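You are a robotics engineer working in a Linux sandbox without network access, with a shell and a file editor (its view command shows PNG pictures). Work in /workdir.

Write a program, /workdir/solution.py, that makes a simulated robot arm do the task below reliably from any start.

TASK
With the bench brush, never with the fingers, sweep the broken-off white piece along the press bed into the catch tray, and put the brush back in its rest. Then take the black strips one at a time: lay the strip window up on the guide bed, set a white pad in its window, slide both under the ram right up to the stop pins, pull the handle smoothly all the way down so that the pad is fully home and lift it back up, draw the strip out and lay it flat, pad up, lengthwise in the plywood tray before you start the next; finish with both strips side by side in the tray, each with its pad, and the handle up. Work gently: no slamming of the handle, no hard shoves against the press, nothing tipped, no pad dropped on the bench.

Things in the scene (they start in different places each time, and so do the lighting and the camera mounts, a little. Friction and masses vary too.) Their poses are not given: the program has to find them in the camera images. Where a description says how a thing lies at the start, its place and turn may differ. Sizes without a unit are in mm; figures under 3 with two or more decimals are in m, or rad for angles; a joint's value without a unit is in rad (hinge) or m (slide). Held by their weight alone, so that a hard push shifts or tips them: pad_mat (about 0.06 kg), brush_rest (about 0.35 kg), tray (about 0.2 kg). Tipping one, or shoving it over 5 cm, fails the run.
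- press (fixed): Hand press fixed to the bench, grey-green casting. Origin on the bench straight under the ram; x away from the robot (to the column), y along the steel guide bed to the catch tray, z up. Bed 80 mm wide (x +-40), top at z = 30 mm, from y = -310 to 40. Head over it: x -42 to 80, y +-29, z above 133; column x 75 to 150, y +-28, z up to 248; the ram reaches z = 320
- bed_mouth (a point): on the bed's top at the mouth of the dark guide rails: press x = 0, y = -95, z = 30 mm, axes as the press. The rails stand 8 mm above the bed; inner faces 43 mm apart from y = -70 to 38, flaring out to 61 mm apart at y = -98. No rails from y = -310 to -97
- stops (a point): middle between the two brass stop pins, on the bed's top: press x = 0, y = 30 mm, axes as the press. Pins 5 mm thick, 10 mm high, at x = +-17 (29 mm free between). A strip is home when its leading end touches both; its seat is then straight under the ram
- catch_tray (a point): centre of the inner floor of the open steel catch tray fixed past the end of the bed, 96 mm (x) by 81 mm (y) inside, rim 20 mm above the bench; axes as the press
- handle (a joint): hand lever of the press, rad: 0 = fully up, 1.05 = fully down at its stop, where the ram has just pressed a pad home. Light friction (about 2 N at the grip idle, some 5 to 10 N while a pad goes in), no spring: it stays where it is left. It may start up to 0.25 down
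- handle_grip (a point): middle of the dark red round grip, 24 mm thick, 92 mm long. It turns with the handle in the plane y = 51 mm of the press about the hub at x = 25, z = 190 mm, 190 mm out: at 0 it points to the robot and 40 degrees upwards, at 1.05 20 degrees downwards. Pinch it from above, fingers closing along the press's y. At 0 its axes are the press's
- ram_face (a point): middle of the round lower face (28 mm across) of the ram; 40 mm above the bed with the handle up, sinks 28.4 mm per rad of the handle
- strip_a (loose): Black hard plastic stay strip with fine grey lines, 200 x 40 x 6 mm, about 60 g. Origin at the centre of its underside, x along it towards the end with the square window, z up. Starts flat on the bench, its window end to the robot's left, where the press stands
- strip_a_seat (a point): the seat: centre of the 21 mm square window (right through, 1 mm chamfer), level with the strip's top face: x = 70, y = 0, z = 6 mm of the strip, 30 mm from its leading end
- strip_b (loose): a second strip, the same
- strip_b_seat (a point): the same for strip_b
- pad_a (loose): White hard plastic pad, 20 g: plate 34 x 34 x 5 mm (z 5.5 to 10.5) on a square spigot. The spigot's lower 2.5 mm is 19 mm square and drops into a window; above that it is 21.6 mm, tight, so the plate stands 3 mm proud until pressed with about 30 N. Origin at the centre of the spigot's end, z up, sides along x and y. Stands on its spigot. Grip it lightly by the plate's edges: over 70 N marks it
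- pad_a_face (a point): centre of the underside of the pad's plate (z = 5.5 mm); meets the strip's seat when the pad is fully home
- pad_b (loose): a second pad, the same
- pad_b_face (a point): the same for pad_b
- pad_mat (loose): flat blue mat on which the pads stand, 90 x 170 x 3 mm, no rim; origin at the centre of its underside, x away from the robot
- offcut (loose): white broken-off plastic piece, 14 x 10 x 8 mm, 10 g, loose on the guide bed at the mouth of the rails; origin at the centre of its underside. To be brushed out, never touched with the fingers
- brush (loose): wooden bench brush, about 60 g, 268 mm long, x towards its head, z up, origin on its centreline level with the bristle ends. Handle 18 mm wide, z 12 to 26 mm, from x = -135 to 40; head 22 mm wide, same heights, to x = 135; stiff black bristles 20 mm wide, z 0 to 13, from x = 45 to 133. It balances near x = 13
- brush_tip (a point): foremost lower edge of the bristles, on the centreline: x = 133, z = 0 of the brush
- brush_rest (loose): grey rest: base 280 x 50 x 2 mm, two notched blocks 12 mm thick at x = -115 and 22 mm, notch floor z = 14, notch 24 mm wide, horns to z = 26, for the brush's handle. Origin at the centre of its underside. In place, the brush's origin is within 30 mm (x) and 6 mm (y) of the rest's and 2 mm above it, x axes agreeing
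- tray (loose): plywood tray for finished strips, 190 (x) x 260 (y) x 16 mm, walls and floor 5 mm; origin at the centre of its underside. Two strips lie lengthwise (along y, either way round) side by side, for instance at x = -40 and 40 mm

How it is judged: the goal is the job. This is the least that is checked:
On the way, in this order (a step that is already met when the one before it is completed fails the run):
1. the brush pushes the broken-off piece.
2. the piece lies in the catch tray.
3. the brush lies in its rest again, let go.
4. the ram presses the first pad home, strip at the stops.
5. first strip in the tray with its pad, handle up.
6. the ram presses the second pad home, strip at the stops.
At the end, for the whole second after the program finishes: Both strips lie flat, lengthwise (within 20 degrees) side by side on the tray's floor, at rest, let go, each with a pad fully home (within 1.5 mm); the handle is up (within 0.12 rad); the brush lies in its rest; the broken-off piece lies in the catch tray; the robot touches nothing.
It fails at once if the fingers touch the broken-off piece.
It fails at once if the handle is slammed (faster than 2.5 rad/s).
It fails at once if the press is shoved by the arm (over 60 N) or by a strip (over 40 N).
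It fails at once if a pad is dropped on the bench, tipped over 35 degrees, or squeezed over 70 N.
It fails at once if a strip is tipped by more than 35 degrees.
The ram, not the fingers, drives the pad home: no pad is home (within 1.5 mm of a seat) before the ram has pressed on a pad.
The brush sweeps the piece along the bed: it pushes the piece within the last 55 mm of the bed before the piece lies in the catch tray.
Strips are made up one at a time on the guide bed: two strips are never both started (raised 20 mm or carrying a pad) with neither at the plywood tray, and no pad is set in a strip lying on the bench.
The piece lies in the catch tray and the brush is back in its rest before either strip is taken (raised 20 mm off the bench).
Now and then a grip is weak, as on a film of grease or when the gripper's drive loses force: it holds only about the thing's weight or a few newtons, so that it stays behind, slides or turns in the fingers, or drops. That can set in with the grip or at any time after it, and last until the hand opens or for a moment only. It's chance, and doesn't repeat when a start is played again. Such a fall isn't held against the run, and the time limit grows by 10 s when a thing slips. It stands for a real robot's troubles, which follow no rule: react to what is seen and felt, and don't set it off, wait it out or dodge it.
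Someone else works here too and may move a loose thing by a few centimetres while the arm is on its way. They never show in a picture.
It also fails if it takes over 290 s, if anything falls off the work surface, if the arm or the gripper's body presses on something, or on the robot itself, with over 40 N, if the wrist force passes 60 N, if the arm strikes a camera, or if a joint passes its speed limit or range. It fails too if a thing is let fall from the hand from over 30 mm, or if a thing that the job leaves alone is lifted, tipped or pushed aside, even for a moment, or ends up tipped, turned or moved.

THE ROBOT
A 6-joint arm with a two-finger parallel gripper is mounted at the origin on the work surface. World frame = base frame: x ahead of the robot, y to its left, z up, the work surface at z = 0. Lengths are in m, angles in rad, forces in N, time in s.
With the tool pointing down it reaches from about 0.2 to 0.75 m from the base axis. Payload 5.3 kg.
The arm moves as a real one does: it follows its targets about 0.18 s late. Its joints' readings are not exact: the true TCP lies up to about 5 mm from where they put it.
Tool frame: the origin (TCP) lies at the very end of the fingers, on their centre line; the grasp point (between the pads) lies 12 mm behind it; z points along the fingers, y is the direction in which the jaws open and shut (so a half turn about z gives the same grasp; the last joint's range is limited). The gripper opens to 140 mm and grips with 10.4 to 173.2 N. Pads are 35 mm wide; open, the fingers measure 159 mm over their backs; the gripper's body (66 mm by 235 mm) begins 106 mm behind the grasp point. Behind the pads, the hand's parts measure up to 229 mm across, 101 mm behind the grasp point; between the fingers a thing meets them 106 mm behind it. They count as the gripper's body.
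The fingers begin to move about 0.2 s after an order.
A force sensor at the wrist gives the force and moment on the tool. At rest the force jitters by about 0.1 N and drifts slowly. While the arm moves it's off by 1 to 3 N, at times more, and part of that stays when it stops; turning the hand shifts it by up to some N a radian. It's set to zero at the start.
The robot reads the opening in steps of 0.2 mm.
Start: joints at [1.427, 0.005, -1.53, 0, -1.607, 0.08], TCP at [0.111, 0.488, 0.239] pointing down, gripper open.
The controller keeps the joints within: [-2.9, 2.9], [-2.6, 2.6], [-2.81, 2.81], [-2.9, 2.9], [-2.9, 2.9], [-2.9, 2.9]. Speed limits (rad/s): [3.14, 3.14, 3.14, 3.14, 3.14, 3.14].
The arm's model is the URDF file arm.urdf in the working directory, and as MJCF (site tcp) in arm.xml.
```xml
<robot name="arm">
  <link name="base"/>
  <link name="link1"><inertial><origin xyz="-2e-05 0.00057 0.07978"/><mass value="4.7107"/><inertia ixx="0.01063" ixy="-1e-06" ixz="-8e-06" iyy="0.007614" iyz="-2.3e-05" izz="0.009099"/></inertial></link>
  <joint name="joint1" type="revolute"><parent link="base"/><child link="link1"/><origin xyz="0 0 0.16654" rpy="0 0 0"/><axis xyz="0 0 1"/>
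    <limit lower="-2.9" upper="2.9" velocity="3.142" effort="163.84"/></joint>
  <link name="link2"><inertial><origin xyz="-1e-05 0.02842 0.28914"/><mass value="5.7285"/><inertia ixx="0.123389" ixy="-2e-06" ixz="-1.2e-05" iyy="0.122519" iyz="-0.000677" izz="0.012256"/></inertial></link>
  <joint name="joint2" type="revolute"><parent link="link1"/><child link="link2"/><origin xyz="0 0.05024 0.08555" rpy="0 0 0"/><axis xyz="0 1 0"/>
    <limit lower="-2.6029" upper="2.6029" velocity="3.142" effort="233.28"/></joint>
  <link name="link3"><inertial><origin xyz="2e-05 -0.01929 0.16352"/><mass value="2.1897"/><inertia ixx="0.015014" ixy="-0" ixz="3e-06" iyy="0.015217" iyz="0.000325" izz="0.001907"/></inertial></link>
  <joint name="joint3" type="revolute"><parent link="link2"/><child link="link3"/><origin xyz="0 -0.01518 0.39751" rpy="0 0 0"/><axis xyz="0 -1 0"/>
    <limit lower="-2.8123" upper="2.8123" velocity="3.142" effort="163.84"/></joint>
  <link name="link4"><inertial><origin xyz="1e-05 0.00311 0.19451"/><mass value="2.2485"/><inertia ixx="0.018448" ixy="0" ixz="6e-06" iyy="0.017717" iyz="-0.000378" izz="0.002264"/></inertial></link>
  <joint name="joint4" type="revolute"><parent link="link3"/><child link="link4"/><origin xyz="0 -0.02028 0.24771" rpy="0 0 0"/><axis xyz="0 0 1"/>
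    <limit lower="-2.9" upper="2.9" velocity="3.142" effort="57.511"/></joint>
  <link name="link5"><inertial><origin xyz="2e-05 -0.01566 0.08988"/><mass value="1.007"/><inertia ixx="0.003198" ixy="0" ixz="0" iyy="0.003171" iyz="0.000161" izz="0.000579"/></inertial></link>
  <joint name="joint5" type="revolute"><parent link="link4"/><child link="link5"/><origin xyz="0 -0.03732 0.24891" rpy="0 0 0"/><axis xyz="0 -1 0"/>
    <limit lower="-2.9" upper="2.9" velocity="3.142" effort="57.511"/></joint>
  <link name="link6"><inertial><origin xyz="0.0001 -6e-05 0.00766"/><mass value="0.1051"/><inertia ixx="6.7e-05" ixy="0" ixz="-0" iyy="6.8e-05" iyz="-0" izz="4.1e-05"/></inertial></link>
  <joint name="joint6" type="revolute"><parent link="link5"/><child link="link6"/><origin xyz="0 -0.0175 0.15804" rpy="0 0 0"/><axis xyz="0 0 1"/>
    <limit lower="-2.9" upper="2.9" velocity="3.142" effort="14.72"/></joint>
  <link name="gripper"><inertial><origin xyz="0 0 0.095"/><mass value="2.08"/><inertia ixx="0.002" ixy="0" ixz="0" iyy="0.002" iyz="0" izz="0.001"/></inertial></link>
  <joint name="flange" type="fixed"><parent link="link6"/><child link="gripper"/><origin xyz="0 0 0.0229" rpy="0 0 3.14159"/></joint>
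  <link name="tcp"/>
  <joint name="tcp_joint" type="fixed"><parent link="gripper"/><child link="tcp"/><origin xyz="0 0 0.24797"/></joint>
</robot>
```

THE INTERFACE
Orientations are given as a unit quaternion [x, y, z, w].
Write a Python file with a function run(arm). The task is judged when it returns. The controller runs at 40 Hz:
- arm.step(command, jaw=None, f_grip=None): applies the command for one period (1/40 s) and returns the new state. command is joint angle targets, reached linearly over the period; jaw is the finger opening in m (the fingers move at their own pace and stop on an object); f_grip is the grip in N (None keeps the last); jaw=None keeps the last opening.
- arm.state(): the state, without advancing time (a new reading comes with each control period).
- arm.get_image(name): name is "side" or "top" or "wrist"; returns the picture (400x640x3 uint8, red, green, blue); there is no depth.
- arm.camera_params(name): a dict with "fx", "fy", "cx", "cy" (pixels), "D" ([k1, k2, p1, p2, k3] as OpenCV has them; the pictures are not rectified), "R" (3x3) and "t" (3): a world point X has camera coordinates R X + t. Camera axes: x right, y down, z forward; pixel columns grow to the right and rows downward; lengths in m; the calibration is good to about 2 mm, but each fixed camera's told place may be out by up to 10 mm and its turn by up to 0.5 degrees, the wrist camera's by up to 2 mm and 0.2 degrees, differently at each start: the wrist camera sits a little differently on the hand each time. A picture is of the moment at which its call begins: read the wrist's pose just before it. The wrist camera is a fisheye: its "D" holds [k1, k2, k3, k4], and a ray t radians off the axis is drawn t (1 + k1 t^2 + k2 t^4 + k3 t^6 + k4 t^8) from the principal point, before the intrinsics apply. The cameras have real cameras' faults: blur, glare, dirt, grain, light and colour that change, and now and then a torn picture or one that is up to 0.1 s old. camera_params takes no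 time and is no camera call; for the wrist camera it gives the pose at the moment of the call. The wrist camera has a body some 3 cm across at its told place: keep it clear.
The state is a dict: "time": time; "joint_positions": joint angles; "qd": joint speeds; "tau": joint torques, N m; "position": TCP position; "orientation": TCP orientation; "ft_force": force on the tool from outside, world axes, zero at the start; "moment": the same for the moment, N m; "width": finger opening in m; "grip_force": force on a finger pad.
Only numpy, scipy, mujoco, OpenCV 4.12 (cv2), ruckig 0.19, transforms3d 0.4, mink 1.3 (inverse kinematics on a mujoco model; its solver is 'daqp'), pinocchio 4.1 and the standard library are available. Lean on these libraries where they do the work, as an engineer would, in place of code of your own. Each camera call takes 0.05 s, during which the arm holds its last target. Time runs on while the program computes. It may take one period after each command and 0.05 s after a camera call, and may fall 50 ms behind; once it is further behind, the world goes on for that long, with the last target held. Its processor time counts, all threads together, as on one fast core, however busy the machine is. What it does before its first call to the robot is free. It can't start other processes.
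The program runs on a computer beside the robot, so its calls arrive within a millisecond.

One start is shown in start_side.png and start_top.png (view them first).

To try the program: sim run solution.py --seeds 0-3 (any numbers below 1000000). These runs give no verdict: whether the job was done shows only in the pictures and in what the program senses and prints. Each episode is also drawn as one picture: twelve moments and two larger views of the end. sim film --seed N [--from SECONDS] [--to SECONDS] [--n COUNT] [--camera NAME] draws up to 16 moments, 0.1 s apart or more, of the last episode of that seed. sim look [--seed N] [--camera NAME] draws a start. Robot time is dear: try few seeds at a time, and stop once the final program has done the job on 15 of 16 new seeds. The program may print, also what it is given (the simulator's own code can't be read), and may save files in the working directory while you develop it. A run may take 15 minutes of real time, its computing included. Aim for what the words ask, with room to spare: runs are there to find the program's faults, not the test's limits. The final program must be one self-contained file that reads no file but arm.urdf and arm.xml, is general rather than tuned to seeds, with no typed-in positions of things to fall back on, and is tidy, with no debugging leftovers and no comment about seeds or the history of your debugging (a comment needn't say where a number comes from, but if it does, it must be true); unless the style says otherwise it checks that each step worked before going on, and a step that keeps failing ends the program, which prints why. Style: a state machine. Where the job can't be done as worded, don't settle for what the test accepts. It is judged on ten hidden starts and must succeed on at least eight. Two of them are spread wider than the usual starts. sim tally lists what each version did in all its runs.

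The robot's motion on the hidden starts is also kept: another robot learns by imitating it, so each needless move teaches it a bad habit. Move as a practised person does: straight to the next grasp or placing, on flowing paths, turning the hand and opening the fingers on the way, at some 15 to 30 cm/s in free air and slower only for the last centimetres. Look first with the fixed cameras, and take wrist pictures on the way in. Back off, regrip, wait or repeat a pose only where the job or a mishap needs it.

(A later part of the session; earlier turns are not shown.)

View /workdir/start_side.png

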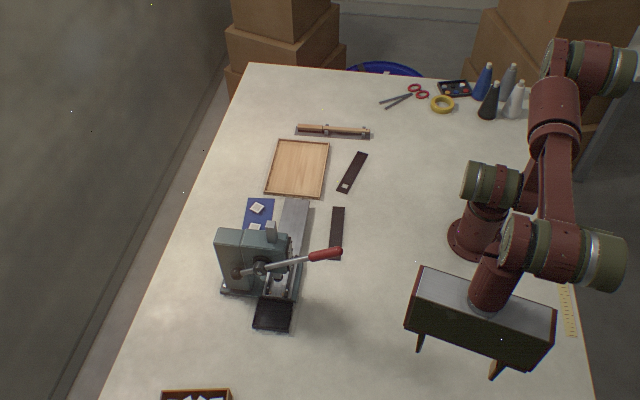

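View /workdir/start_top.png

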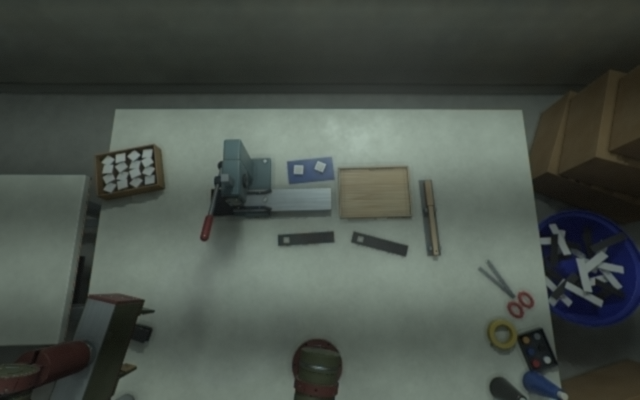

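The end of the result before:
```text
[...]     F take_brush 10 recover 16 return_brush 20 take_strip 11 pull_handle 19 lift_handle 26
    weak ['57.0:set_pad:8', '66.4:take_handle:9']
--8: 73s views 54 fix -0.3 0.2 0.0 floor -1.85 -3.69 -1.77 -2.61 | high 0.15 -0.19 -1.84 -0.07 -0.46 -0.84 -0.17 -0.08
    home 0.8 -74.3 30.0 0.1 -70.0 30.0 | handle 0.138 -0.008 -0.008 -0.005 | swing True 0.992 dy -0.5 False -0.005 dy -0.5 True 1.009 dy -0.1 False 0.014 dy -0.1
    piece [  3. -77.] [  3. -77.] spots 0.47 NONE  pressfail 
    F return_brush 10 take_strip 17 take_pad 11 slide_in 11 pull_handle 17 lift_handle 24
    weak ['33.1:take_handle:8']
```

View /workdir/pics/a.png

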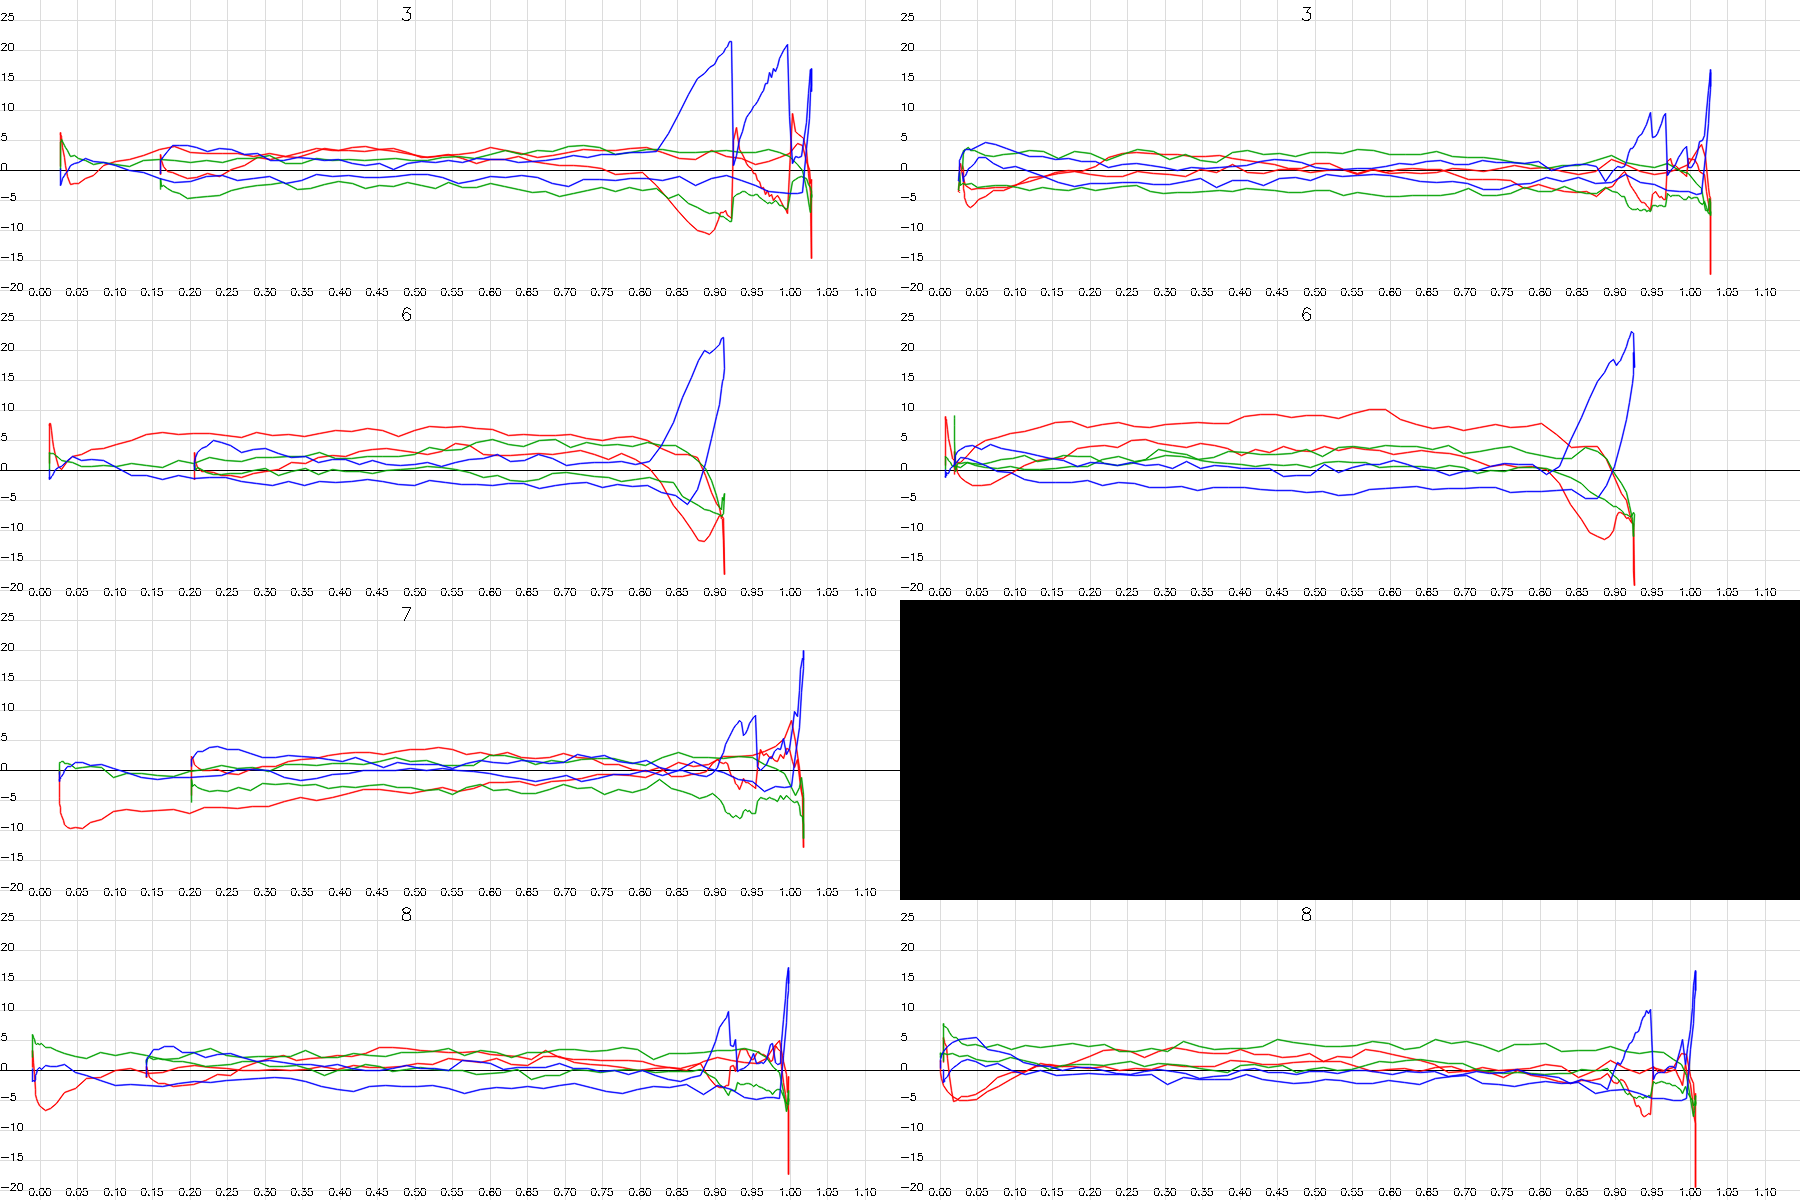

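```bash
cd /workdir && python dev/log.py 6 | awk '$1>17 && $1<34'; python dev/log.py 3 | awk '$1>20 && $1<38'
```

```bash
cd /workdir && python dev/log.py 7 | awk '($1>4 && $1<28) || ($1>82 && $1<98)' | cut -c1-190; python dev/log.py 8 | awk '$1>15 && $1<31'| cut -c1-190
```

```text
 17.74     feel True (400.6 -217.4 -1.8 y82.41 p0.05)
 17.74     floor -1.84
 18.22     held (-0.2 0.0 -1.3 y0.00 p-0.04) w 39.4
 18.22 == lay_strip
 19.04   view 19 ()
 19.04     grip True (0.4 0.0 -1.3 y0.00 p-0.04) [('(0.5 0.1 0.0 y-0.00 p-0.50)', '0.92')]
 19.54   view 20 ()
 19.54     grip True (0.5 0.0 -1.3 y0.00 p-0.04) [('(0.1 0.1 0.0 y0.00 p-0.37)', '0.92')]
 19.59   view 21 ()
 19.59     grip True (0.6 0.0 -1.3 y0.00 p-0.04) [('(0.1 0.0 0.0 y-0.00 p-0.28)', '0.90')]
 20.64     feel True (527.3 26.2 28.8 y89.43 p0.06)
 20.64     high -0.61
 20.64     floor -2.45
 20.89   view 22 ()
 20.89     find STRIP ('(527.4 25.9 27.5 y89.37 p-0.00)', 's0.95 v0.66 sc0.14')
 20.89 == take_pad
 22.02   view 23 ()
 22.02     find MAT ('(638.1 31.0 -2.5 y4.82 p-0.00)', 's1.00 v0.45 sc0.26')
 22.02     find PAD ('(636.0 68.5 0.5 y19.70 p-0.00)', 's1.00 v1.00 sc0.56')
 22.94     held (-1.2 0.0 -4.4 y0.00 p0.11) w 33.7
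 22.94 == set_pad
 24.09   view 24 ()
 24.09     grip True (-1.3 0.0 -4.4 y0.00 p0.11) [('(-0.0 0.0 0.0 y-0.00 p0.11)', '1.00')]
 24.09     nose True (528.1 96.7 27.5 y89.43 p-0.00) 0.94
 24.64     feel True (528.3 98.1 37.8 y89.41 p-0.13)
 24.64     high 2.33
 24.89   view 25 ()
 24.89     press True (528.6 242.9 -2.5 y-0.48 p-0.00) ['SCR 1.00', 'PRE 0.78'] sc 0.47
 24.89     nose True (528.1 96.7 27.5 y89.43 p-0.00) 1.00
 24.89     find PAD ('(527.8 94.3 31.0 y90.18 p-0.00)', 's0.75 v1.00 sc0.25')
 25.04   view 26 ()
 25.04     press True (528.4 242.9 -2.5 y-0.28 p-0.00) ['SCR 1.00', 'PRE 0.71'] sc 0.45
 25.04     nose True (528.1 96.7 27.5 y89.43 p-0.00) 0.89
 25.04     find PAD ('(527.5 94.8 33.5 y88.77 p-0.00)', 's0.77 v1.00 sc0.35')
 25.19   view 27 ()
 25.19     press True (528.2 242.9 -2.5 y-0.08 p-0.00) ['SCR 1.00', 'PRE 0.73'] sc 0.48
 25.19     nose True (528.1 96.7 27.5 y89.43 p-0.00) 0.94
 25.19     find PAD ('(527.5 94.8 33.5 y88.23 p-0.00)', 's0.77 v1.00 sc0.28')
 25.34 ** set_pad: the pad does not sit in the window; trying again.
 25.34 == recover
 26.69   view 28 ()
 26.69     find TRAY NONE ['0.00/0.00', '0.00/0.00', '0.00/0.00', '0.00/0.00']
 26.69     find MAT ('(638.3 30.3 -2.5 y5.12 p-0.00)', 's1.00 v0.73 sc0.47')
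 26.69     find REST NONE ['0.00/0.00', '0.00/0.00', '0.00/0.00', '0.00/0.00']
 26.69     find PAD ('(528.4 95.9 31.0 y89.23 p-0.00)', 's1.00 v1.00 sc0.51')
 26.69     find PAD ('(528.4 95.9 31.0 y89.23 p-0.00)', 's1.00 v1.00 sc0.49')
 26.69     find PAD ('(528.4 95.9 31.0 y89.23 p-0.00)', 's1.00 v1.00 sc0.46')
 26.69 == take_pad
 27.34   view 29 ()
 27.34     find PAD ('(527.6 94.1 33.5 y89.64 p-0.00)', 's0.75 v1.00 sc0.50')
 28.04     held (0.6 0.0 -5.0 y0.00 p-0.09) w 33.5
 28.04 == set_pad
 28.19   view 30 ()
 28.19     grip True (0.6 0.0 -5.0 y0.00 p-0.09) [('(0.5 -0.0 0.0 y-0.00 p-0.09)', '0.59')]
 28.19     nose True (528.1 96.7 27.5 y89.43 p-0.00) 1.00
 28.59     feel True (528.3 95.8 38.4 y89.38 p0.10)
 28.59     high 2.43
 28.84   view 31 ()
 28.84     press True (528.5 242.9 -2.5 y-0.43 p-0.00) ['SCR 1.00', 'PRE 0.72'] sc 0.47
 28.84     nose True (528.1 96.7 27.5 y89.43 p-0.00) 1.00
 28.84     find PAD ('(528.4 96.0 31.0 y87.87 p-0.00)', 's0.73 v0.98 sc0.27')
 28.84 == take_strip
 29.72   view 32 ()
 29.72     find PADDED_STRIP ('(528.3 25.8 27.5 y89.07 p-0.00)', 's0.81 v1.00 sc0.42')
 30.17     feel False (527.1 -46.1 29.2 y89.24 p-0.36)
 30.54     held (75.1 0.0 -0.8 y0.00 p0.06) w 39.9
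 30.54 == slide_in
 32.64     feel True (527.4 98.7 29.3 y89.56 p-0.05)
 32.89     home (-0.1 -69.1 30.0 y89.99 p-0.00)
 32.89 == take_handle
 33.94   view 33 ('side',)
 33.94     handle 0.207
 20.27   view 23 ()
 20.27     grip True (0.1 0.0 -1.5 y0.00 p-0.05) [('(0.1 -0.0 0.0 y-0.00 p-0.45)', '0.88')]
 20.34   view 24 ()
 20.34     grip True (0.3 0.0 -1.5 y0.00 p-0.05) [('(0.2 0.0 0.0 y-0.00 p-0.70)', '0.92')]
 21.47     feel True (550.4 54.0 29.0 y90.54 p0.05)
 21.47     high -0.71
 21.47     floor -2.55
 21.72   view 25 ()
 21.72     find STRIP ('(550.4 53.7 27.5 y90.61 p-0.00)', 's0.76 v0.69 sc0.13')
 21.72 == take_pad
 23.02   view 26 ()
 23.02     find MAT ('(707.7 58.9 -2.5 y1.69 p-0.00)', 's1.00 v0.45 sc0.31')
 23.02     find PAD ('(708.0 102.4 0.5 y-25.66 p-0.00)', 's1.00 v1.00 sc0.67')
 23.94     held (-1.0 0.0 -4.4 y0.00 p0.08) w 33.7
 23.94 == set_pad
 24.27 ** set_pad: it slipped from the fingers; trying again.
 24.27 == recover
 26.02   view 27 ()
 26.02     find TRAY NONE ['1.00/0.08', '1.00/0.08', '1.00/0.08', '1.00/0.08']
 26.02     find MAT ('(708.0 58.9 -2.5 y1.24 p-0.00)', 's1.00 v0.91 sc0.64')
 26.02     find REST NONE ['0.00/0.00', '0.00/0.00', '0.00/0.00', '0.00/0.00']
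 26.02     find PAD ('(706.3 101.9 0.5 y61.10 p-0.00)', 's1.00 v1.00 sc0.66')
 26.02     find PAD ('(706.3 101.9 0.5 y61.10 p-0.00)', 's1.00 v1.00 sc0.65')
 26.02     find PAD ('(706.3 101.9 0.5 y61.10 p-0.00)', 's1.00 v1.00 sc0.64')
 26.02 == take_pad
 26.69   view 28 ()
 26.69     find MAT ('(707.7 58.8 -2.5 y1.67 p-0.00)', 's1.00 v0.45 sc0.34')
 26.69     find PAD ('(705.7 101.6 0.5 y61.22 p-0.00)', 's1.00 v1.00 sc0.67')
 27.62     held (-0.8 0.0 -5.0 y0.00 p0.02) w 33.7
 27.62 == set_pad
 28.97   view 29 ()
 28.97     grip True (-1.0 0.0 -5.0 y0.00 p0.02) [('(-0.2 0.0 0.0 y-0.00 p0.02)', '0.95')]
 28.97     nose True (549.7 124.3 27.5 y90.54 p-0.00) 1.00
 29.52     feel True (549.8 126.1 38.4 y90.51 p-0.13)
 29.52     high 2.40
 29.77   view 30 ()
 29.77     press True (547.1 270.0 -2.5 y0.62 p-0.00) ['SCR 1.00', 'PRE 0.93'] sc 0.45
 29.77     nose True (549.7 124.3 27.5 y90.54 p-0.00) 0.97
 29.77     find PAD ('(549.5 121.8 31.0 y89.27 p-0.00)', 's0.75 v1.00 sc0.31')
 29.92   view 31 ()
 29.92     press True (547.1 270.0 -2.5 y0.67 p-0.00) ['SCR 1.00', 'PRE 0.89'] sc 0.46
 29.92     nose True (549.7 124.3 27.5 y90.54 p-0.00) 1.00
 29.92     find PAD ('(549.4 121.9 31.0 y89.91 p-0.00)', 's0.75 v1.00 sc0.42')
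 30.07   view 32 ()
 30.07     press True (547.2 269.9 -2.5 y0.64 p-0.00) ['SCR 1.00', 'PRE 0.93'] sc 0.45
 30.07     nose True (549.7 124.3 27.5 y90.54 p-0.00) 1.00
 30.07     find PAD ('(549.1 122.7 33.5 y89.44 p-0.00)', 's0.75 v1.00 sc0.42')
 30.22 ** set_pad: the pad does not sit in the window; trying again.
 30.22 == recover
 31.57   view 33 ()
 31.57     find TRAY NONE ['0.42/0.06', '0.16/0.05', '0.00/0.00', '0.00/0.00']
 31.57     find MAT ('(707.3 57.7 -2.5 y1.33 p-0.00)', 's1.00 v0.91 sc0.61')
 31.57     find REST NONE ['0.00/0.00', '0.00/0.00', '0.00/0.00', '0.00/0.00']
 31.57     find PAD ('(549.9 123.8 31.0 y90.71 p-0.00)', 's1.00 v1.00 sc0.51')
 31.57     find PAD ('(549.9 123.8 31.0 y90.71 p-0.00)', 's1.00 v1.00 sc0.49')
 31.57     find PAD ('(549.9 123.8 31.0 y90.77 p-0.00)', 's1.00 v1.00 sc0.46')
 31.57 == take_pad
 32.22   view 34 ()
 32.22     find PAD ('(549.5 123.1 31.0 y90.68 p-0.00)', 's0.95 v1.00 sc0.50')
 32.92     held (-0.6 0.0 -4.7 y0.00 p-0.03) w 33.7
 32.92 == set_pad
 33.07   view 35 ()
 33.07     grip True (-0.6 0.0 -4.7 y0.00 p-0.03) [('(-1.2 0.0 -0.0 y0.00 p-0.03)', '0.52')]
 33.07     nose True (549.7 124.3 27.5 y90.54 p-0.00) 0.93
 34.02     feel True (550.4 125.4 35.9 y90.52 p-0.01)
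 34.02     high 0.22
 34.27   view 36 ()
 34.27     press True (547.5 270.0 -2.5 y0.25 p-0.00) ['SCR 1.00', 'PRE 0.88'] sc 0.43
 34.27     nose True (549.7 124.3 27.5 y90.54 p-0.00) 0.96
 34.27     find PAD ('(550.3 124.0 31.0 y89.95 p-0.00)', 's0.72 v0.91 sc0.33')
 34.27 == take_strip
 35.14   view 37 ()
 35.14     find PADDED_STRIP ('(551.5 53.5 27.5 y90.11 p-0.00)', 's0.63 v1.00 sc0.38')
 35.59     feel False (551.0 -20.6 29.7 y90.52 p-0.05)
 35.97     held (75.2 0.0 -0.9 y0.00 p0.01) w 39.9
 35.97 == slide_in
 37.94     feel True (548.1 124.7 29.4 y90.23 p-0.01)
```

```text
  4.33   view 5 ()
  4.33     find REST ('(455.7 -395.1 0.0 y-8.81 p-0.00)', 's0.95 v0.70 sc0.41')
  4.33     find BRUSH ('(451.1 -393.9 2.0 y-8.86 p-0.00)', 's0.98 v0.74 sc0.50')
  4.56   view 6 ()
  4.56     find REST ('(455.5 -394.8 0.0 y-8.59 p-0.00)', 's0.95 v0.66 sc0.38')
  4.56     find BRUSH ('(451.0 -394.0 2.0 y-8.42 p-0.00)', 's1.00 v0.68 sc0.46')
  5.48     held (8.5 0.0 -12.9 y0.00 p17.75) w 18.0
  5.48 == sweep
  6.31   view 7 ()
  6.31     grip True (9.1 0.0 -13.1 y0.00 p17.75) [('(0.7 0.7 -0.2 y-0.00 p18.52)', '1.00')]
  6.81   view 8 ()
  6.81     grip True (8.2 0.0 -12.8 y0.00 p17.75) [('(-0.9 0.8 0.3 y0.00 p18.33)', '0.89')]
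  7.31   view 9 ()
  7.31     grip True (9.9 0.0 -13.3 y0.00 p17.75) [('(1.8 0.5 -0.6 y0.00 p18.28)', '0.95')]
  7.88   view 10 ()
  7.88     grip True (10.4 0.0 -13.5 y0.00 p17.75) [('(0.6 0.7 -0.2 y-0.00 p18.23)', '1.00')]
  7.88     press False (533.3 307.9 0.0 y-1.54 p-0.00) ['SCR 0.92', 'PRE 0.48'] sc 0.23
  8.01   view 11 ()
  8.01     grip True (10.1 0.0 -13.4 y0.00 p17.75) [('(-0.2 0.6 0.1 y0.00 p18.31)', '1.00')]
  8.01     press True (535.4 310.4 0.0 y-4.35 p-0.00) ['SCR 0.92', 'PRE 0.60'] sc 0.24
  8.01     piece [ -1. -60.]
  8.08   view 12 ()
  8.08     grip True (9.9 0.0 -13.3 y0.00 p17.75) [('(-0.2 0.6 0.0 y0.00 p18.32)', '1.00')]
  8.08     press False (535.4 310.4 0.0 y-4.35 p-0.00) ['SCR 0.60', 'PRE 0.53'] sc 0.16
  8.23   view 13 ()
  8.23     grip True (9.6 0.0 -13.2 y0.00 p17.75) [('(-0.2 0.6 0.1 y-0.00 p18.29)', '1.00')]
  8.23     press True (537.0 310.2 0.0 y-4.82 p-0.00) ['SCR 0.73', 'PRE 0.57'] sc 0.19
  8.23     piece [ -1. -61.]
  8.53   view 14 ()
  8.53     grip True (9.5 0.0 -13.2 y0.00 p17.75) [('(-0.0 0.6 0.0 y-0.00 p18.18)', '1.00')]
  8.53     press True (534.0 309.6 0.0 y-1.82 p-0.00) ['SCR 1.00', 'PRE 0.74'] sc 0.37
  8.53     piece [ -2. -60.]
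  8.61   view 15 ()
  8.61     grip True (9.8 0.0 -13.3 y0.00 p17.75) [('(0.3 0.6 -0.1 y0.00 p18.17)', '1.00')]
  8.61     press True (533.8 309.8 0.0 y-1.79 p-0.00) ['SCR 1.00', 'PRE 0.75'] sc 0.36
  8.61     piece [ -2. -60.]
  8.91   view 16 ()
  8.91     grip True (9.5 0.0 -13.2 y0.00 p17.75) [('(-0.2 0.5 0.1 y0.00 p18.08)', '1.00')]
  8.91     press True (535.6 309.5 0.0 y-3.66 p-0.00) ['SCR 1.00', 'PRE 0.58'] sc 0.30
  8.91     piece [ -1. -60.]
  8.98   view 17 ()
  8.98     grip True (9.6 0.0 -13.2 y0.00 p17.75) [('(0.2 0.5 -0.1 y0.00 p18.21)', '1.00')]
  8.98     press False (535.6 309.5 0.0 y-3.66 p-0.00) ['SCR 0.50', 'PRE 0.51'] sc 0.07
  9.13   view 18 ()
  9.13     grip True (9.6 0.0 -13.2 y0.00 p17.75) [('(0.1 0.6 -0.0 y-0.00 p18.27)', '1.00')]
  9.13     press False (535.6 309.5 0.0 y-3.66 p-0.00) ['SCR 0.60', 'PRE 0.56'] sc 0.08
  9.28   view 19 ()
  9.28     grip True (9.6 0.0 -13.3 y0.00 p17.75) [('(0.1 0.5 -0.0 y0.00 p18.25)', '1.00')]
  9.28     press False (535.6 309.5 0.0 y-3.66 p-0.00) ['SCR 0.50', 'PRE 0.52'] sc 0.08
  9.41 ** sweep: the wrist camera gives no steady sight of the place; trying again.
  9.41 == sweep
  9.43   view 20 ()
  9.43     grip True (9.6 0.0 -13.2 y0.00 p17.75) [('(0.0 0.5 -0.0 y0.00 p18.25)', '1.00')]
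  9.43     press False (535.6 309.5 0.0 y-3.66 p-0.00) ['SCR 0.50', 'PRE 0.51'] sc 0.08
  9.66   view 21 ()
  9.66     grip True (9.4 0.0 -13.2 y0.00 p17.75) [('(-0.1 0.6 0.0 y-0.00 p18.13)', '1.00')]
  9.66     press False (535.6 309.5 0.0 y-3.66 p-0.00) ['SCR 0.53', 'PRE 0.47'] sc 0.09
  9.81   view 22 ()
  9.81     grip True (9.5 0.0 -13.2 y0.00 p17.75) [('(0.2 0.6 -0.1 y-0.00 p18.18)', '1.00')]
  9.81     press True (533.9 309.6 0.0 y-1.80 p-0.00) ['SCR 1.00', 'PRE 0.76'] sc 0.37
  9.81     piece [ -2. -60.]
  9.88   view 23 ()
  9.88     grip True (9.6 0.0 -13.2 y0.00 p17.75) [('(0.1 0.6 -0.0 y-0.00 p18.21)', '1.00')]
  9.88     press True (533.9 309.7 0.0 y-1.82 p-0.00) ['SCR 1.00', 'PRE 0.77'] sc 0.37
  9.88     piece [ -2. -60.]
 10.13   view 24 ()
 10.13     grip True (9.4 0.0 -13.2 y0.00 p17.75) [('(-0.1 0.5 0.0 y-0.00 p18.07)', '1.00')]
 10.13     press True (536.9 309.4 0.0 y-4.64 p-0.00) ['SCR 0.96', 'PRE 0.53'] sc 0.24
 10.13     piece [ -1. -60.]
 10.21   view 25 ()
 10.21     grip True (9.6 0.0 -13.2 y0.00 p17.75) [('(0.3 0.5 -0.1 y0.00 p18.17)', '1.00')]
 10.21     press False (536.9 309.4 0.0 y-4.64 p-0.00) ['SCR 0.55', 'PRE 0.49'] sc 0.04
 10.36   view 26 ()
 10.36     grip True (9.6 0.0 -13.2 y0.00 p17.75) [('(0.1 0.5 -0.0 y-0.00 p18.23)', '1.00')]
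 10.36     press True (537.1 309.2 0.0 y-4.88 p-0.00) ['SCR 0.85', 'PRE 0.51'] sc 0.19
 10.36     piece [ -2. -60.]
 10.66   view 27 ()
 10.66     grip True (9.5 0.0 -13.2 y0.00 p17.75) [('(-0.1 0.6 0.0 y0.00 p18.17)', '1.00')]
 10.66     press False (537.1 309.2 0.0 y-4.88 p-0.00) ['SCR 0.50', 'PRE 0.47'] sc 0.09
 10.81   view 28 ()
 10.81     grip True (9.6 0.0 -13.3 y0.00 p17.75) [('(0.3 0.6 -0.1 y0.00 p18.20)', '1.00')]
 10.81     press True (534.0 309.8 0.0 y-1.82 p-0.00) ['SCR 1.00', 'PRE 0.75'] sc 0.36
 10.81     piece [ -2. -60.]
 10.88   view 29 ()
 10.88     grip True (9.5 0.0 -13.2 y0.00 p17.75) [('(-0.0 0.5 0.0 y-0.00 p18.21)', '1.00')]
 10.88     press True (533.9 309.7 0.0 y-1.83 p-0.00) ['SCR 1.00', 'PRE 0.79'] sc 0.36
 10.88     piece [ -2. -60.]
 10.88 ** sweep: the wrist camera gives no steady sight of the place; trying again.
 10.88 == recover
 12.53     feel True (525.3 38.8 33.1 y88.19 p-17.74)
 14.16   view 30 ()
 14.16     find TRAY ('(559.1 -192.1 0.0 y-1.65 p-0.00)', 's0.64 v0.24 sc0.12')
 14.16     find MAT ('(667.3 58.5 0.0 y7.82 p-0.00)', 's1.00 v1.00 sc0.60')
 14.16     find REST NONE ['0.00/0.00', '0.00/0.00', '0.00/0.00', '0.00/0.00']
 14.16     find BRUSH ('(526.4 73.3 25.5 y88.32 p-5.71)', 's0.81 v1.00 sc0.63')
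 14.16     find BRUSH ('(525.8 53.9 24.6 y88.40 p-6.84)', 's0.94 v1.00 sc0.62')
 14.16     find BRUSH ('(525.8 53.9 24.6 y88.40 p-6.84)', 's0.94 v1.00 sc0.57')
 14.16 == take_brush
 14.81   view 31 ()
 14.81     find BRUSH ('(525.6 55.4 24.6 y88.28 p-6.84)', 's1.00 v0.77 sc0.49')
 14.93   view 32 ()
 14.93     find BRUSH ('(525.5 54.1 24.6 y88.29 p-6.84)', 's1.00 v0.69 sc0.44')
 16.06     feel True (525.1 40.9 35.2 y88.28 p-24.61)
 16.56     held (6.6 0.0 -16.7 y0.00 p17.80) w 18.0
 16.56 == return_brush
 17.33   view 33 ()
 17.33     grip True (6.6 0.0 -16.7 y0.00 p17.80) [('(0.1 0.1 -0.0 y0.00 p18.20)', '1.00')]
 17.83   view 34 ()
 17.83     grip True (6.4 0.0 -16.6 y0.00 p17.80) [('(-0.1 0.0 0.0 y-0.00 p18.20)', '0.96')]
 18.33   view 35 ()
 18.33     grip True (9.1 0.0 -17.5 y0.00 p17.80) [('(2.6 0.3 -0.8 y0.00 p17.18)', '0.81'), ('(-0.0 -0.0 0.0 y0.00 p24.48)', '0.64'), ('(-0.0 -0.2 0.0 y0.00 p31.41)', '0.55'), ('(-0.4 0.6 0.
 19.06   view 36 ()
 19.06     grip True (6.4 0.0 -16.6 y0.00 p17.80) [('(-2.5 0.3 0.8 y-0.00 p18.44)', '1.00')]
 19.06     find REST ('(455.5 -394.7 0.0 y-9.00 p-0.00)', 's1.00 v0.43 sc0.20')
 19.13   view 37 ()
 19.13     grip True (6.1 0.0 -16.5 y0.00 p17.80) [('(-0.3 0.3 0.1 y-0.00 p18.23)', '1.00')]
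 19.13     find REST ('(455.4 -394.9 0.0 y-8.59 p-0.00)', 's1.00 v0.43 sc0.17')
 21.33     feel True (444.9 -393.3 15.0 y-8.59 p-17.80)
 21.33     high -0.82
 21.58   view 38 ()
 21.58     find REST ('(455.2 -395.1 0.0 y-8.48 p-0.00)', 's0.94 v0.56 sc0.23')
 21.58     find BRUSH ('(454.4 -394.5 2.0 y-8.50 p-0.00)', 's1.00 v0.58 sc0.36')
 21.58 == take_brush
 22.03   view 39 ()
 22.03     find REST ('(456.0 -394.8 0.0 y-8.70 p-0.00)', 's0.95 v0.64 sc0.34')
 22.03     find BRUSH ('(455.0 -394.7 2.0 y-8.42 p-0.00)', 's1.00 v0.68 sc0.47')
 22.11   view 40 ()
 22.11     find REST ('(455.9 -395.7 0.0 y-8.12 p-0.00)', 's0.93 v0.64 sc0.33')
 22.11     find BRUSH ('(455.1 -395.3 2.0 y-8.17 p-0.00)', 's1.00 v0.69 sc0.47')
 23.03     held (8.1 0.0 -13.2 y0.00 p17.79) w 18.0
 23.03 == sweep
 23.86   view 41 ()
 23.86     grip True (8.3 0.0 -13.3 y0.00 p17.79) [('(0.4 0.7 -0.1 y-0.00 p18.61)', '1.00')]
 24.36   view 42 ()
 24.36     grip True (7.2 0.0 -12.9 y0.00 p17.79) [('(-1.0 0.8 0.3 y0.00 p18.39)', '0.87')]
 24.86   view 43 ()
 24.86     grip True (8.8 0.0 -13.4 y0.00 p17.79) [('(1.7 0.4 -0.5 y-0.00 p18.21)', '0.90')]
 25.43   view 44 ()
 25.43     grip True (9.5 0.0 -13.6 y0.00 p17.79) [('(0.7 0.7 -0.2 y0.00 p18.23)', '1.00')]
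 25.43     press True (532.6 310.8 0.0 y-1.41 p-0.00) ['SCR 1.00', 'PRE 0.68'] sc 0.28
 25.43     piece [ -2. -60.]
 25.58   view 45 ()
 25.58     grip True (9.2 0.0 -13.5 y0.00 p17.79) [('(-0.2 0.6 0.1 y-0.00 p18.29)', '1.00')]
 25.58     press True (534.7 310.1 0.0 y-3.30 p-0.00) ['SCR 1.00', 'PRE 0.68'] sc 0.30
 25.58     piece [ -1. -60.]
 25.66   view 46 ()
 25.66     grip True (8.9 0.0 -13.5 y0.00 p17.79) [('(-0.2 0.6 0.1 y-0.00 p18.25)', '1.00')]
 25.66     press False (534.7 310.1 0.0 y-3.30 p-0.00) ['SCR 0.60', 'PRE 0.53'] sc 0.10
 25.81   view 47 ()
 25.81     grip True (8.6 0.0 -13.4 y0.00 p17.79) [('(-0.2 0.5 0.1 y-0.00 p18.25)', '1.00')]
 25.81     press False (534.7 310.1 0.0 y-3.30 p-0.00) ['SCR 0.54', 'PRE 0.54'] sc 0.11
 25.96   view 48 ()
 25.96     grip True (8.6 0.0 -13.3 y0.00 p17.79) [('(0.1 0.5 -0.0 y-0.00 p18.25)', '1.00')]
 25.96     press True (533.8 309.7 0.0 y-1.66 p-0.00) ['SCR 1.00', 'PRE 0.82'] sc 0.39
 25.96     piece [ -2. -60.]
 26.03   view 49 ()
 26.03     grip True (8.6 0.0 -13.3 y0.00 p17.79) [('(0.1 0.5 -0.0 y0.00 p18.22)', '1.00')]
 26.03     press True (534.9 309.6 0.0 y-2.74 p-0.00) ['SCR 1.00', 'PRE 0.64'] sc 0.35
 26.03     piece [ -2. -60.]
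 26.11   view 50 ()
 26.11     grip True (8.6 0.0 -13.3 y0.00 p17.79) [('(0.1 0.6 -0.0 y0.00 p18.24)', '1.00')]
 26.11     press True (536.4 309.7 0.0 y-4.71 p-0.00) ['SCR 1.00', 'PRE 0.64'] sc 0.26
 26.11     piece [ -1. -60.]
 26.18   view 51 ()
 26.18     grip True (8.6 0.0 -13.4 y0.00 p17.79) [('(0.1 0.5 -0.0 y0.00 p18.22)', '1.00')]
 26.18     press True (536.3 309.9 0.0 y-4.70 p-0.00) ['SCR 0.92', 'PRE 0.66'] sc 0.22
 26.18     piece [ -1. -60.]
 26.48   view 52 ()
 26.48     grip True (8.7 0.0 -13.4 y0.00 p17.79) [('(0.1 0.6 -0.0 y-0.00 p18.20)', '1.00')]
 26.48     press True (533.9 309.7 0.0 y-1.75 p-0.00) ['SCR 1.00', 'PRE 0.76'] sc 0.39
 26.48     piece [ -2. -60.]
 26.56   view 53 ()
 26.56     grip True (8.7 0.0 -13.4 y0.00 p17.79) [('(0.1 0.6 -0.0 y0.00 p18.21)', '1.00')]
 26.56     press True (533.8 309.7 0.0 y-1.79 p-0.00) ['SCR 1.00', 'PRE 0.78'] sc 0.35
 26.56     piece [ -2. -60.]
 26.56 ** sweep: the wrist camera gives no steady sight of the place; trying again.
 26.56 == recover
 82.76     feel True (526.6 95.9 28.3 y88.38 p0.05)
 82.76     high -0.68
 82.76     floor -2.46
 83.01   view 97 ()
 83.01     find STRIP ('(526.4 95.7 27.5 y88.28 p-0.00)', 's0.75 v0.67 sc0.18')
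 83.01 == take_pad
 84.31   view 98 ()
 84.31     find MAT ('(668.9 58.2 -2.5 y7.90 p-0.00)', 's1.00 v0.80 sc0.54')
 84.31     find PAD ('(669.2 16.0 0.5 y15.25 p-0.00)', 's1.00 v1.00 sc0.63')
 85.23     held (-0.9 0.0 -4.4 y0.00 p0.06) w 33.7
 85.23 == set_pad
 86.03   view 99 ()
 86.03     grip True (-0.7 0.0 -4.4 y0.00 p0.06) [('(0.2 0.0 -0.0 y0.00 p0.06)', '0.95')]
 86.78   view 100 ()
 86.78     grip True (-0.5 0.0 -4.4 y0.00 p0.06) [('(0.2 0.0 -0.0 y0.00 p0.06)', '0.90')]
 86.78     find STRIP ('(521.2 100.5 27.5 y88.27 p-0.00)', 's0.98 v0.23 sc0.08')
 86.78     nose True (523.3 170.5 27.5 y88.27 p-0.00) 0.98
 86.86   view 101 ()
 86.86     grip True (-0.4 0.0 -4.4 y0.00 p0.06) [('(0.1 0.0 -0.0 y-0.00 p0.06)', '1.00')]
 86.86     find STRIP NONE ['1.00/0.17', '1.00/0.17', '0.44/0.27', '0.46/0.27']
 86.86     nose False (523.3 170.5 27.5 y88.27 p-0.00) 0.46
 87.01   view 102 ()
 87.01     grip True (-0.4 0.0 -4.4 y0.00 p0.06) [('(0.0 0.0 -0.0 y-0.00 p0.06)', '1.00')]
 87.01     find STRIP NONE ['0.94/0.17', '0.94/0.17', '0.45/0.17', '0.51/0.18']
 87.01     nose False (523.3 170.5 27.5 y88.27 p-0.00) 0.51
 87.16   view 103 ()
 87.16     grip True (-0.5 0.0 -4.4 y0.00 p0.06) [('(-0.0 0.0 0.0 y0.00 p0.06)', '1.00')]
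 87.16     nose True (523.3 170.5 27.5 y88.27 p-0.00) 0.82
 87.41   view 104 ()
 87.41     grip True (-0.5 0.0 -4.4 y0.00 p0.06) [('(-0.0 0.0 0.0 y-0.00 p0.06)', '1.00')]
 87.41     find STRIP NONE ['0.96/0.14', '0.96/0.14', '0.62/0.16', '0.62/0.16']
 87.41     nose False (523.3 170.5 27.5 y88.27 p-0.00) 0.62
 87.56   view 105 ()
 87.56     grip True (-0.4 0.0 -4.4 y0.00 p0.06) [('(0.0 0.0 -0.0 y0.00 p0.06)', '1.00')]
 87.56     find STRIP NONE ['0.93/0.14', '0.93/0.14', '0.63/0.17', '0.64/0.17']
 87.56     nose False (523.3 170.5 27.5 y88.27 p-0.00) 0.64
 87.71   view 106 ()
 87.71     grip True (-0.5 0.0 -4.4 y0.00 p0.06) [('(-0.0 0.0 0.0 y0.00 p0.06)', '1.00')]
 87.71     find STRIP NONE ['0.93/0.14', '0.93/0.14', '0.67/0.17', '0.66/0.17']
 87.71     nose False (523.3 170.5 27.5 y88.27 p-0.00) 0.66
 87.86   view 107 ()
 87.86     grip True (-0.4 0.0 -4.4 y0.00 p0.06) [('(0.0 0.0 -0.0 y-0.00 p0.06)', '1.00')]
 87.86     find STRIP NONE ['0.93/0.14', '0.93/0.14', '0.63/0.16', '0.62/0.17']
 87.86     nose False (523.3 170.5 27.5 y88.27 p-0.00) 0.62
 88.01   view 108 ()
 88.01     grip True (-0.5 0.0 -4.4 y0.00 p0.06) [('(-0.0 0.0 0.0 y0.00 p0.06)', '1.00')]
 88.01     find STRIP NONE ['0.93/0.14', '0.93/0.14', '0.48/0.17', '0.47/0.17']
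 88.01     nose False (523.3 170.5 27.5 y88.27 p-0.00) 0.47
 88.13 ** set_pad: the wrist camera gives no steady sight of the place; trying again.
 88.13 == set_pad
 88.16   view 109 ()
 88.16     grip True (-0.5 0.0 -4.4 y0.00 p0.06) [('(0.0 0.0 -0.0 y0.00 p0.06)', '1.00')]
 88.16     find STRIP NONE ['0.93/0.14', '0.93/0.14', '0.65/0.17', '0.64/0.17']
 88.16     nose False (523.3 170.5 27.5 y88.27 p-0.00) 0.64
 88.31   view 110 ()
 88.31     grip True (-0.4 0.0 -4.4 y0.00 p0.06) [('(0.0 0.0 -0.0 y0.00 p0.06)', '1.00')]
 88.31     find STRIP NONE ['0.93/0.14', '0.93/0.14', '0.64/0.17', '0.65/0.17']
 88.31     nose False (523.3 170.5 27.5 y88.27 p-0.00) 0.65
 88.46   view 111 ()
 88.46     grip True (-0.5 0.0 -4.4 y0.00 p0.06) [('(-0.0 0.0 0.0 y0.00 p0.06)', '1.00')]
 88.46     find STRIP NONE ['0.93/0.14', '0.93/0.14', '0.55/0.17', '0.67/0.17']
 88.46     nose False (523.3 170.5 27.5 y88.27 p-0.00) 0.67
 88.61   view 112 ()
 88.61     grip True (-0.4 0.0 -4.4 y0.00 p0.06) [('(0.0 0.0 -0.0 y-0.00 p0.06)', '1.00')]
 88.61     find STRIP NONE ['0.93/0.14', '0.93/0.14', '0.65/0.17', '0.64/0.17']
 88.61     nose False (523.3 170.5 27.5 y88.27 p-0.00) 0.64
 88.76   view 113 ()
 88.76     grip True (-0.4 0.0 -4.4 y0.00 p0.06) [('(-0.0 0.0 0.0 y-0.00 p0.06)', '1.00')]
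 88.76     find STRIP NONE ['0.93/0.14', '0.93/0.14', '0.64/0.17', '0.64/0.17']
 88.76     nose False (523.3 170.5 27.5 y88.27 p-0.00) 0.64
 88.91   view 114 ()
 88.91     grip True (-0.4 0.0 -4.4 y0.00 p0.06) [('(-0.0 0.0 0.0 y-0.00 p0.06)', '1.00')]
 88.91     find STRIP NONE ['0.93/0.14', '0.93/0.14', '0.52/0.17', '0.48/0.17']
 88.91     nose False (523.3 170.5 27.5 y88.27 p-0.00) 0.48
 89.06   view 115 ()
 89.06     grip True (-0.4 0.0 -4.4 y0.00 p0.06) [('(-0.0 0.0 0.0 y0.00 p0.06)', '1.00')]
 89.06     find STRIP NONE ['0.93/0.14', '0.93/0.14', '0.69/0.17', '0.65/0.17']
 89.06     nose False (523.3 170.5 27.5 y88.27 p-0.00) 0.65
 89.21   view 116 ()
 89.21     grip True (-0.5 0.0 -4.4 y0.00 p0.06) [('(-0.0 0.0 0.0 y0.00 p0.06)', '1.00')]
 89.21     find STRIP NONE ['0.93/0.14', '0.93/0.14', '0.45/0.17', '0.40/0.17']
 89.21     nose False (523.3 170.5 27.5 y88.27 p-0.00) 0.40
 89.36   view 117 ()
 89.36     grip True (-0.5 0.0 -4.4 y0.00 p0.06) [('(0.0 0.0 -0.0 y0.00 p0.06)', '1.00')]
 89.36     find STRIP NONE ['0.93/0.14', '0.93/0.14', '0.67/0.17', '0.65/0.17']
 89.36     nose False (523.3 170.5 27.5 y88.27 p-0.00) 0.65
 89.48 ** set_pad: the wrist camera gives no steady sight of the place; trying again.
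 89.48 == recover
 90.06     feel True (523.8 171.0 37.8 y88.29 p-0.05)
 91.66   view 118 ()
 91.66     find TRAY NONE ['0.00/0.00', '0.00/0.00', '0.00/0.00', '0.00/0.00']
 91.66     find MAT ('(667.2 58.2 -2.5 y7.65 p-0.00)', 's1.00 v0.61 sc0.35')
 91.66     find REST NONE ['0.00/0.00', '0.00/0.00', '0.00/0.00', '0.00/0.00']
 91.66     find PAD ('(524.6 170.9 31.0 y88.62 p-0.00)', 's1.00 v1.00 sc0.57')
 91.66     find PAD ('(524.6 170.9 31.0 y88.61 p-0.00)', 's1.00 v1.00 sc0.56')
 91.66     find PAD ('(524.6 170.9 31.0 y88.61 p-0.00)', 's1.00 v1.00 sc0.54')
 91.66 == take_pad
 92.33   view 119 ()
 92.33     find PAD ('(524.0 169.6 31.0 y88.34 p-0.00)', 's1.00 v1.00 sc0.45')
 93.03     held (0.5 0.0 -4.9 y0.00 p-0.08) w 33.7
 93.03 == set_pad
 93.11   view 120 ()
 93.11     grip True (0.3 0.0 -4.9 y0.00 p-0.08) [('(-0.2 0.0 -0.0 y0.00 p-0.08)', '1.00')]
 93.11     find STRIP NONE ['1.00/0.13', '1.00/0.13', '0.70/0.17', '0.72/0.17']
 93.11     nose False (523.3 170.5 27.5 y88.27 p-0.00) 0.72
 93.26   view 121 ()
 93.26     grip True (0.3 0.0 -4.9 y0.00 p-0.08) [('(-0.0 0.0 -0.0 y0.00 p-0.08)', '0.95')]
 93.26     find STRIP NONE ['1.00/0.13', '1.00/0.13', '0.63/0.17', '0.65/0.17']
 93.26     nose False (523.3 170.5 27.5 y88.27 p-0.00) 0.65
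 93.41   view 122 ()
 93.41     grip True (0.3 0.0 -4.9 y0.00 p-0.08) [('(0.0 0.0 0.0 y-0.00 p-0.08)', '1.00')]
 93.41     nose True (523.3 170.5 27.5 y88.27 p-0.00) 0.79
 94.28     feel True (523.3 170.4 35.8 y88.29 p0.07)
 94.28     high -0.09
 94.53   view 123 ()
 94.53     press True (532.6 310.8 -2.5 y-1.66 p-0.00) ['SCR 1.00', 'PRE 0.75'] sc 0.44
 94.53     nose True (523.3 170.5 27.5 y88.27 p-0.00) 0.88
 94.53     find PAD ('(523.4 170.7 31.0 y88.27 p-0.00)', 's0.98 v0.98 sc0.23')
 94.53 == take_strip
 95.41   view 124 ()
 95.41     find PADDED_STRIP ('(528.2 141.2 27.5 y88.39 p-0.00)', 's0.65 v0.83 sc0.16')
 95.48   view 125 ()
 95.48     find PADDED_STRIP ('(522.7 103.7 27.5 y88.39 p-0.00)', 's0.62 v1.00 sc0.30')
 95.56   view 126 ()
 95.56     find PADDED_STRIP ('(528.1 139.5 27.5 y88.44 p-0.00)', 's0.65 v0.74 sc0.16')
 95.63   view 127 ()
 95.63     find PADDED_STRIP ('(522.6 104.4 27.5 y88.32 p-0.00)', 's0.61 v1.00 sc0.29')
 95.71   view 128 ()
 95.71     find PADDED_STRIP ('(528.3 139.6 27.5 y88.36 p-0.00)', 's0.62 v0.74 sc0.14')
 95.78   view 129 ()
 95.78     find PADDED_STRIP ('(522.7 104.3 27.5 y88.39 p-0.00)', 's0.62 v1.00 sc0.30')
 95.86   view 130 ()
 95.86     find PADDED_STRIP ('(528.2 139.6 27.5 y88.37 p-0.00)', 's0.64 v0.74 sc0.15')
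 95.93   view 131 ()
 95.93     find PADDED_STRIP ('(522.7 104.1 27.5 y88.37 p-0.00)', 's0.61 v1.00 sc0.30')
 96.01   view 132 ()
 96.01     find PADDED_STRIP ('(528.2 139.6 27.5 y88.37 p-0.00)', 's0.64 v0.74 sc0.15')
 96.01 ** take_strip: the wrist camera gives no steady sight of the place; trying again.
 96.01 == recover
 97.41   view 133 ()
 97.41     find TRAY ('(556.3 -192.9 -2.5 y-1.61 p-0.00)', 's1.00 v0.23 sc0.14')
 97.41     find MAT ('(668.4 58.5 -2.5 y7.82 p-0.00)', 's1.00 v1.00 sc0.60')
 97.41     find REST NONE ['0.00/0.00', '0.00/0.00', '0.00/0.00', '0.00/0.00']
 97.41     find PADDED_STRIP ('(529.6 157.5 27.5 y88.27 p-0.00)', 's0.62 v0.62 sc0.41')
 97.41     find PADDED_STRIP ('(529.2 142.9 27.5 y88.31 p-0.00)', 's0.70 v0.68 sc0.46')
 97.41     find PADDED_STRIP NONE ['0.54/1.00', '0.52/1.00', '0.52/1.00', '0.52/1.00']
 97.41 == take_strip
 16.85   view 20 ()
 16.85     find STRIP ('(461.4 -178.0 0.0 y80.39 p-0.00)', 's1.00 v1.00 sc0.59')
 16.93   view 21 ()
 16.93     find STRIP ('(461.3 -178.4 0.0 y80.34 p-0.00)', 's1.00 v0.88 sc0.52')
 17.27   view 22 ()
 17.27     find STRIP ('(461.1 -178.2 0.0 y80.26 p-0.00)', 's1.00 v0.80 sc0.45')
 18.62     feel True (461.2 -178.4 -1.9 y80.33 p0.07)
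 18.62     floor -1.85
 19.10     held (0.1 0.0 -1.8 y0.00 p-0.07) w 39.4
 19.10 == lay_strip
 19.95   view 23 ()
 19.95     grip True (-0.1 0.0 -1.8 y0.00 p-0.07) [('(-0.2 -0.0 -0.0 y0.00 p-0.43)', '0.96')]
 20.45   view 24 ()
 20.45     grip True (-0.1 0.0 -1.8 y0.00 p-0.07) [('(-0.0 -0.1 -0.0 y-0.00 p-0.45)', '0.88')]
 20.50   view 25 ()
 20.50     grip True (-0.1 0.0 -1.8 y0.00 p-0.07) [('(-0.1 -0.1 -0.0 y0.00 p-0.49)', '0.85')]
 21.85     feel True (577.6 91.8 28.1 y91.33 p0.07)
 21.85     high -1.84
 21.85     floor -3.69
 22.10   view 26 ()
 22.10     find STRIP ('(577.9 92.1 26.3 y91.20 p-0.00)', 's0.85 v0.69 sc0.15')
 22.10 == take_pad
 23.23   view 27 ()
 23.23     find MAT ('(700.4 89.8 -3.7 y14.58 p-0.00)', 's0.76 v0.48 sc0.32')
 23.23     find PAD ('(684.7 128.8 -0.7 y-13.37 p-0.00)', 's1.00 v1.00 sc0.61')
 24.15     held (-0.4 0.0 -4.6 y0.00 p0.03) w 33.7
 24.15 == set_pad
 25.30   view 28 ()
 25.30     grip True (0.0 0.0 -4.6 y0.00 p0.03) [('(0.4 -0.0 -0.0 y0.00 p0.03)', '0.95')]
 25.30     nose True (576.0 161.6 26.3 y91.33 p-0.00) 0.78
 26.10     feel True (575.9 161.7 34.3 y91.36 p-0.02)
 26.10     high -0.07
 26.35   view 29 ()
 26.35     press True (571.0 307.3 -3.7 y1.59 p-0.00) ['SCR 1.00', 'PRE 0.69'] sc 0.50
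 26.35     nose True (576.0 161.6 26.3 y91.33 p-0.00) 0.90
 26.35     find PAD ('(575.9 161.6 29.8 y90.93 p-0.00)', 's0.93 v1.00 sc0.18')
 26.35 == take_strip
 27.23   view 30 ()
 27.23     find PADDED_STRIP ('(578.8 92.1 26.3 y91.16 p-0.00)', 's0.98 v1.00 sc0.51')
 27.68     feel False (579.9 15.1 29.4 y91.37 p0.16)
 28.05     held (76.6 0.0 -1.6 y0.00 p-0.16) w 39.9
 28.05 == slide_in
 29.55     feel True (576.0 156.5 28.1 y91.59 p0.17)
 29.80     home (0.8 -74.3 30.0 y90.00 p-0.00)
 29.80 == take_handle
 30.85   view 31 ('side',)
 30.85     handle 0.138
```

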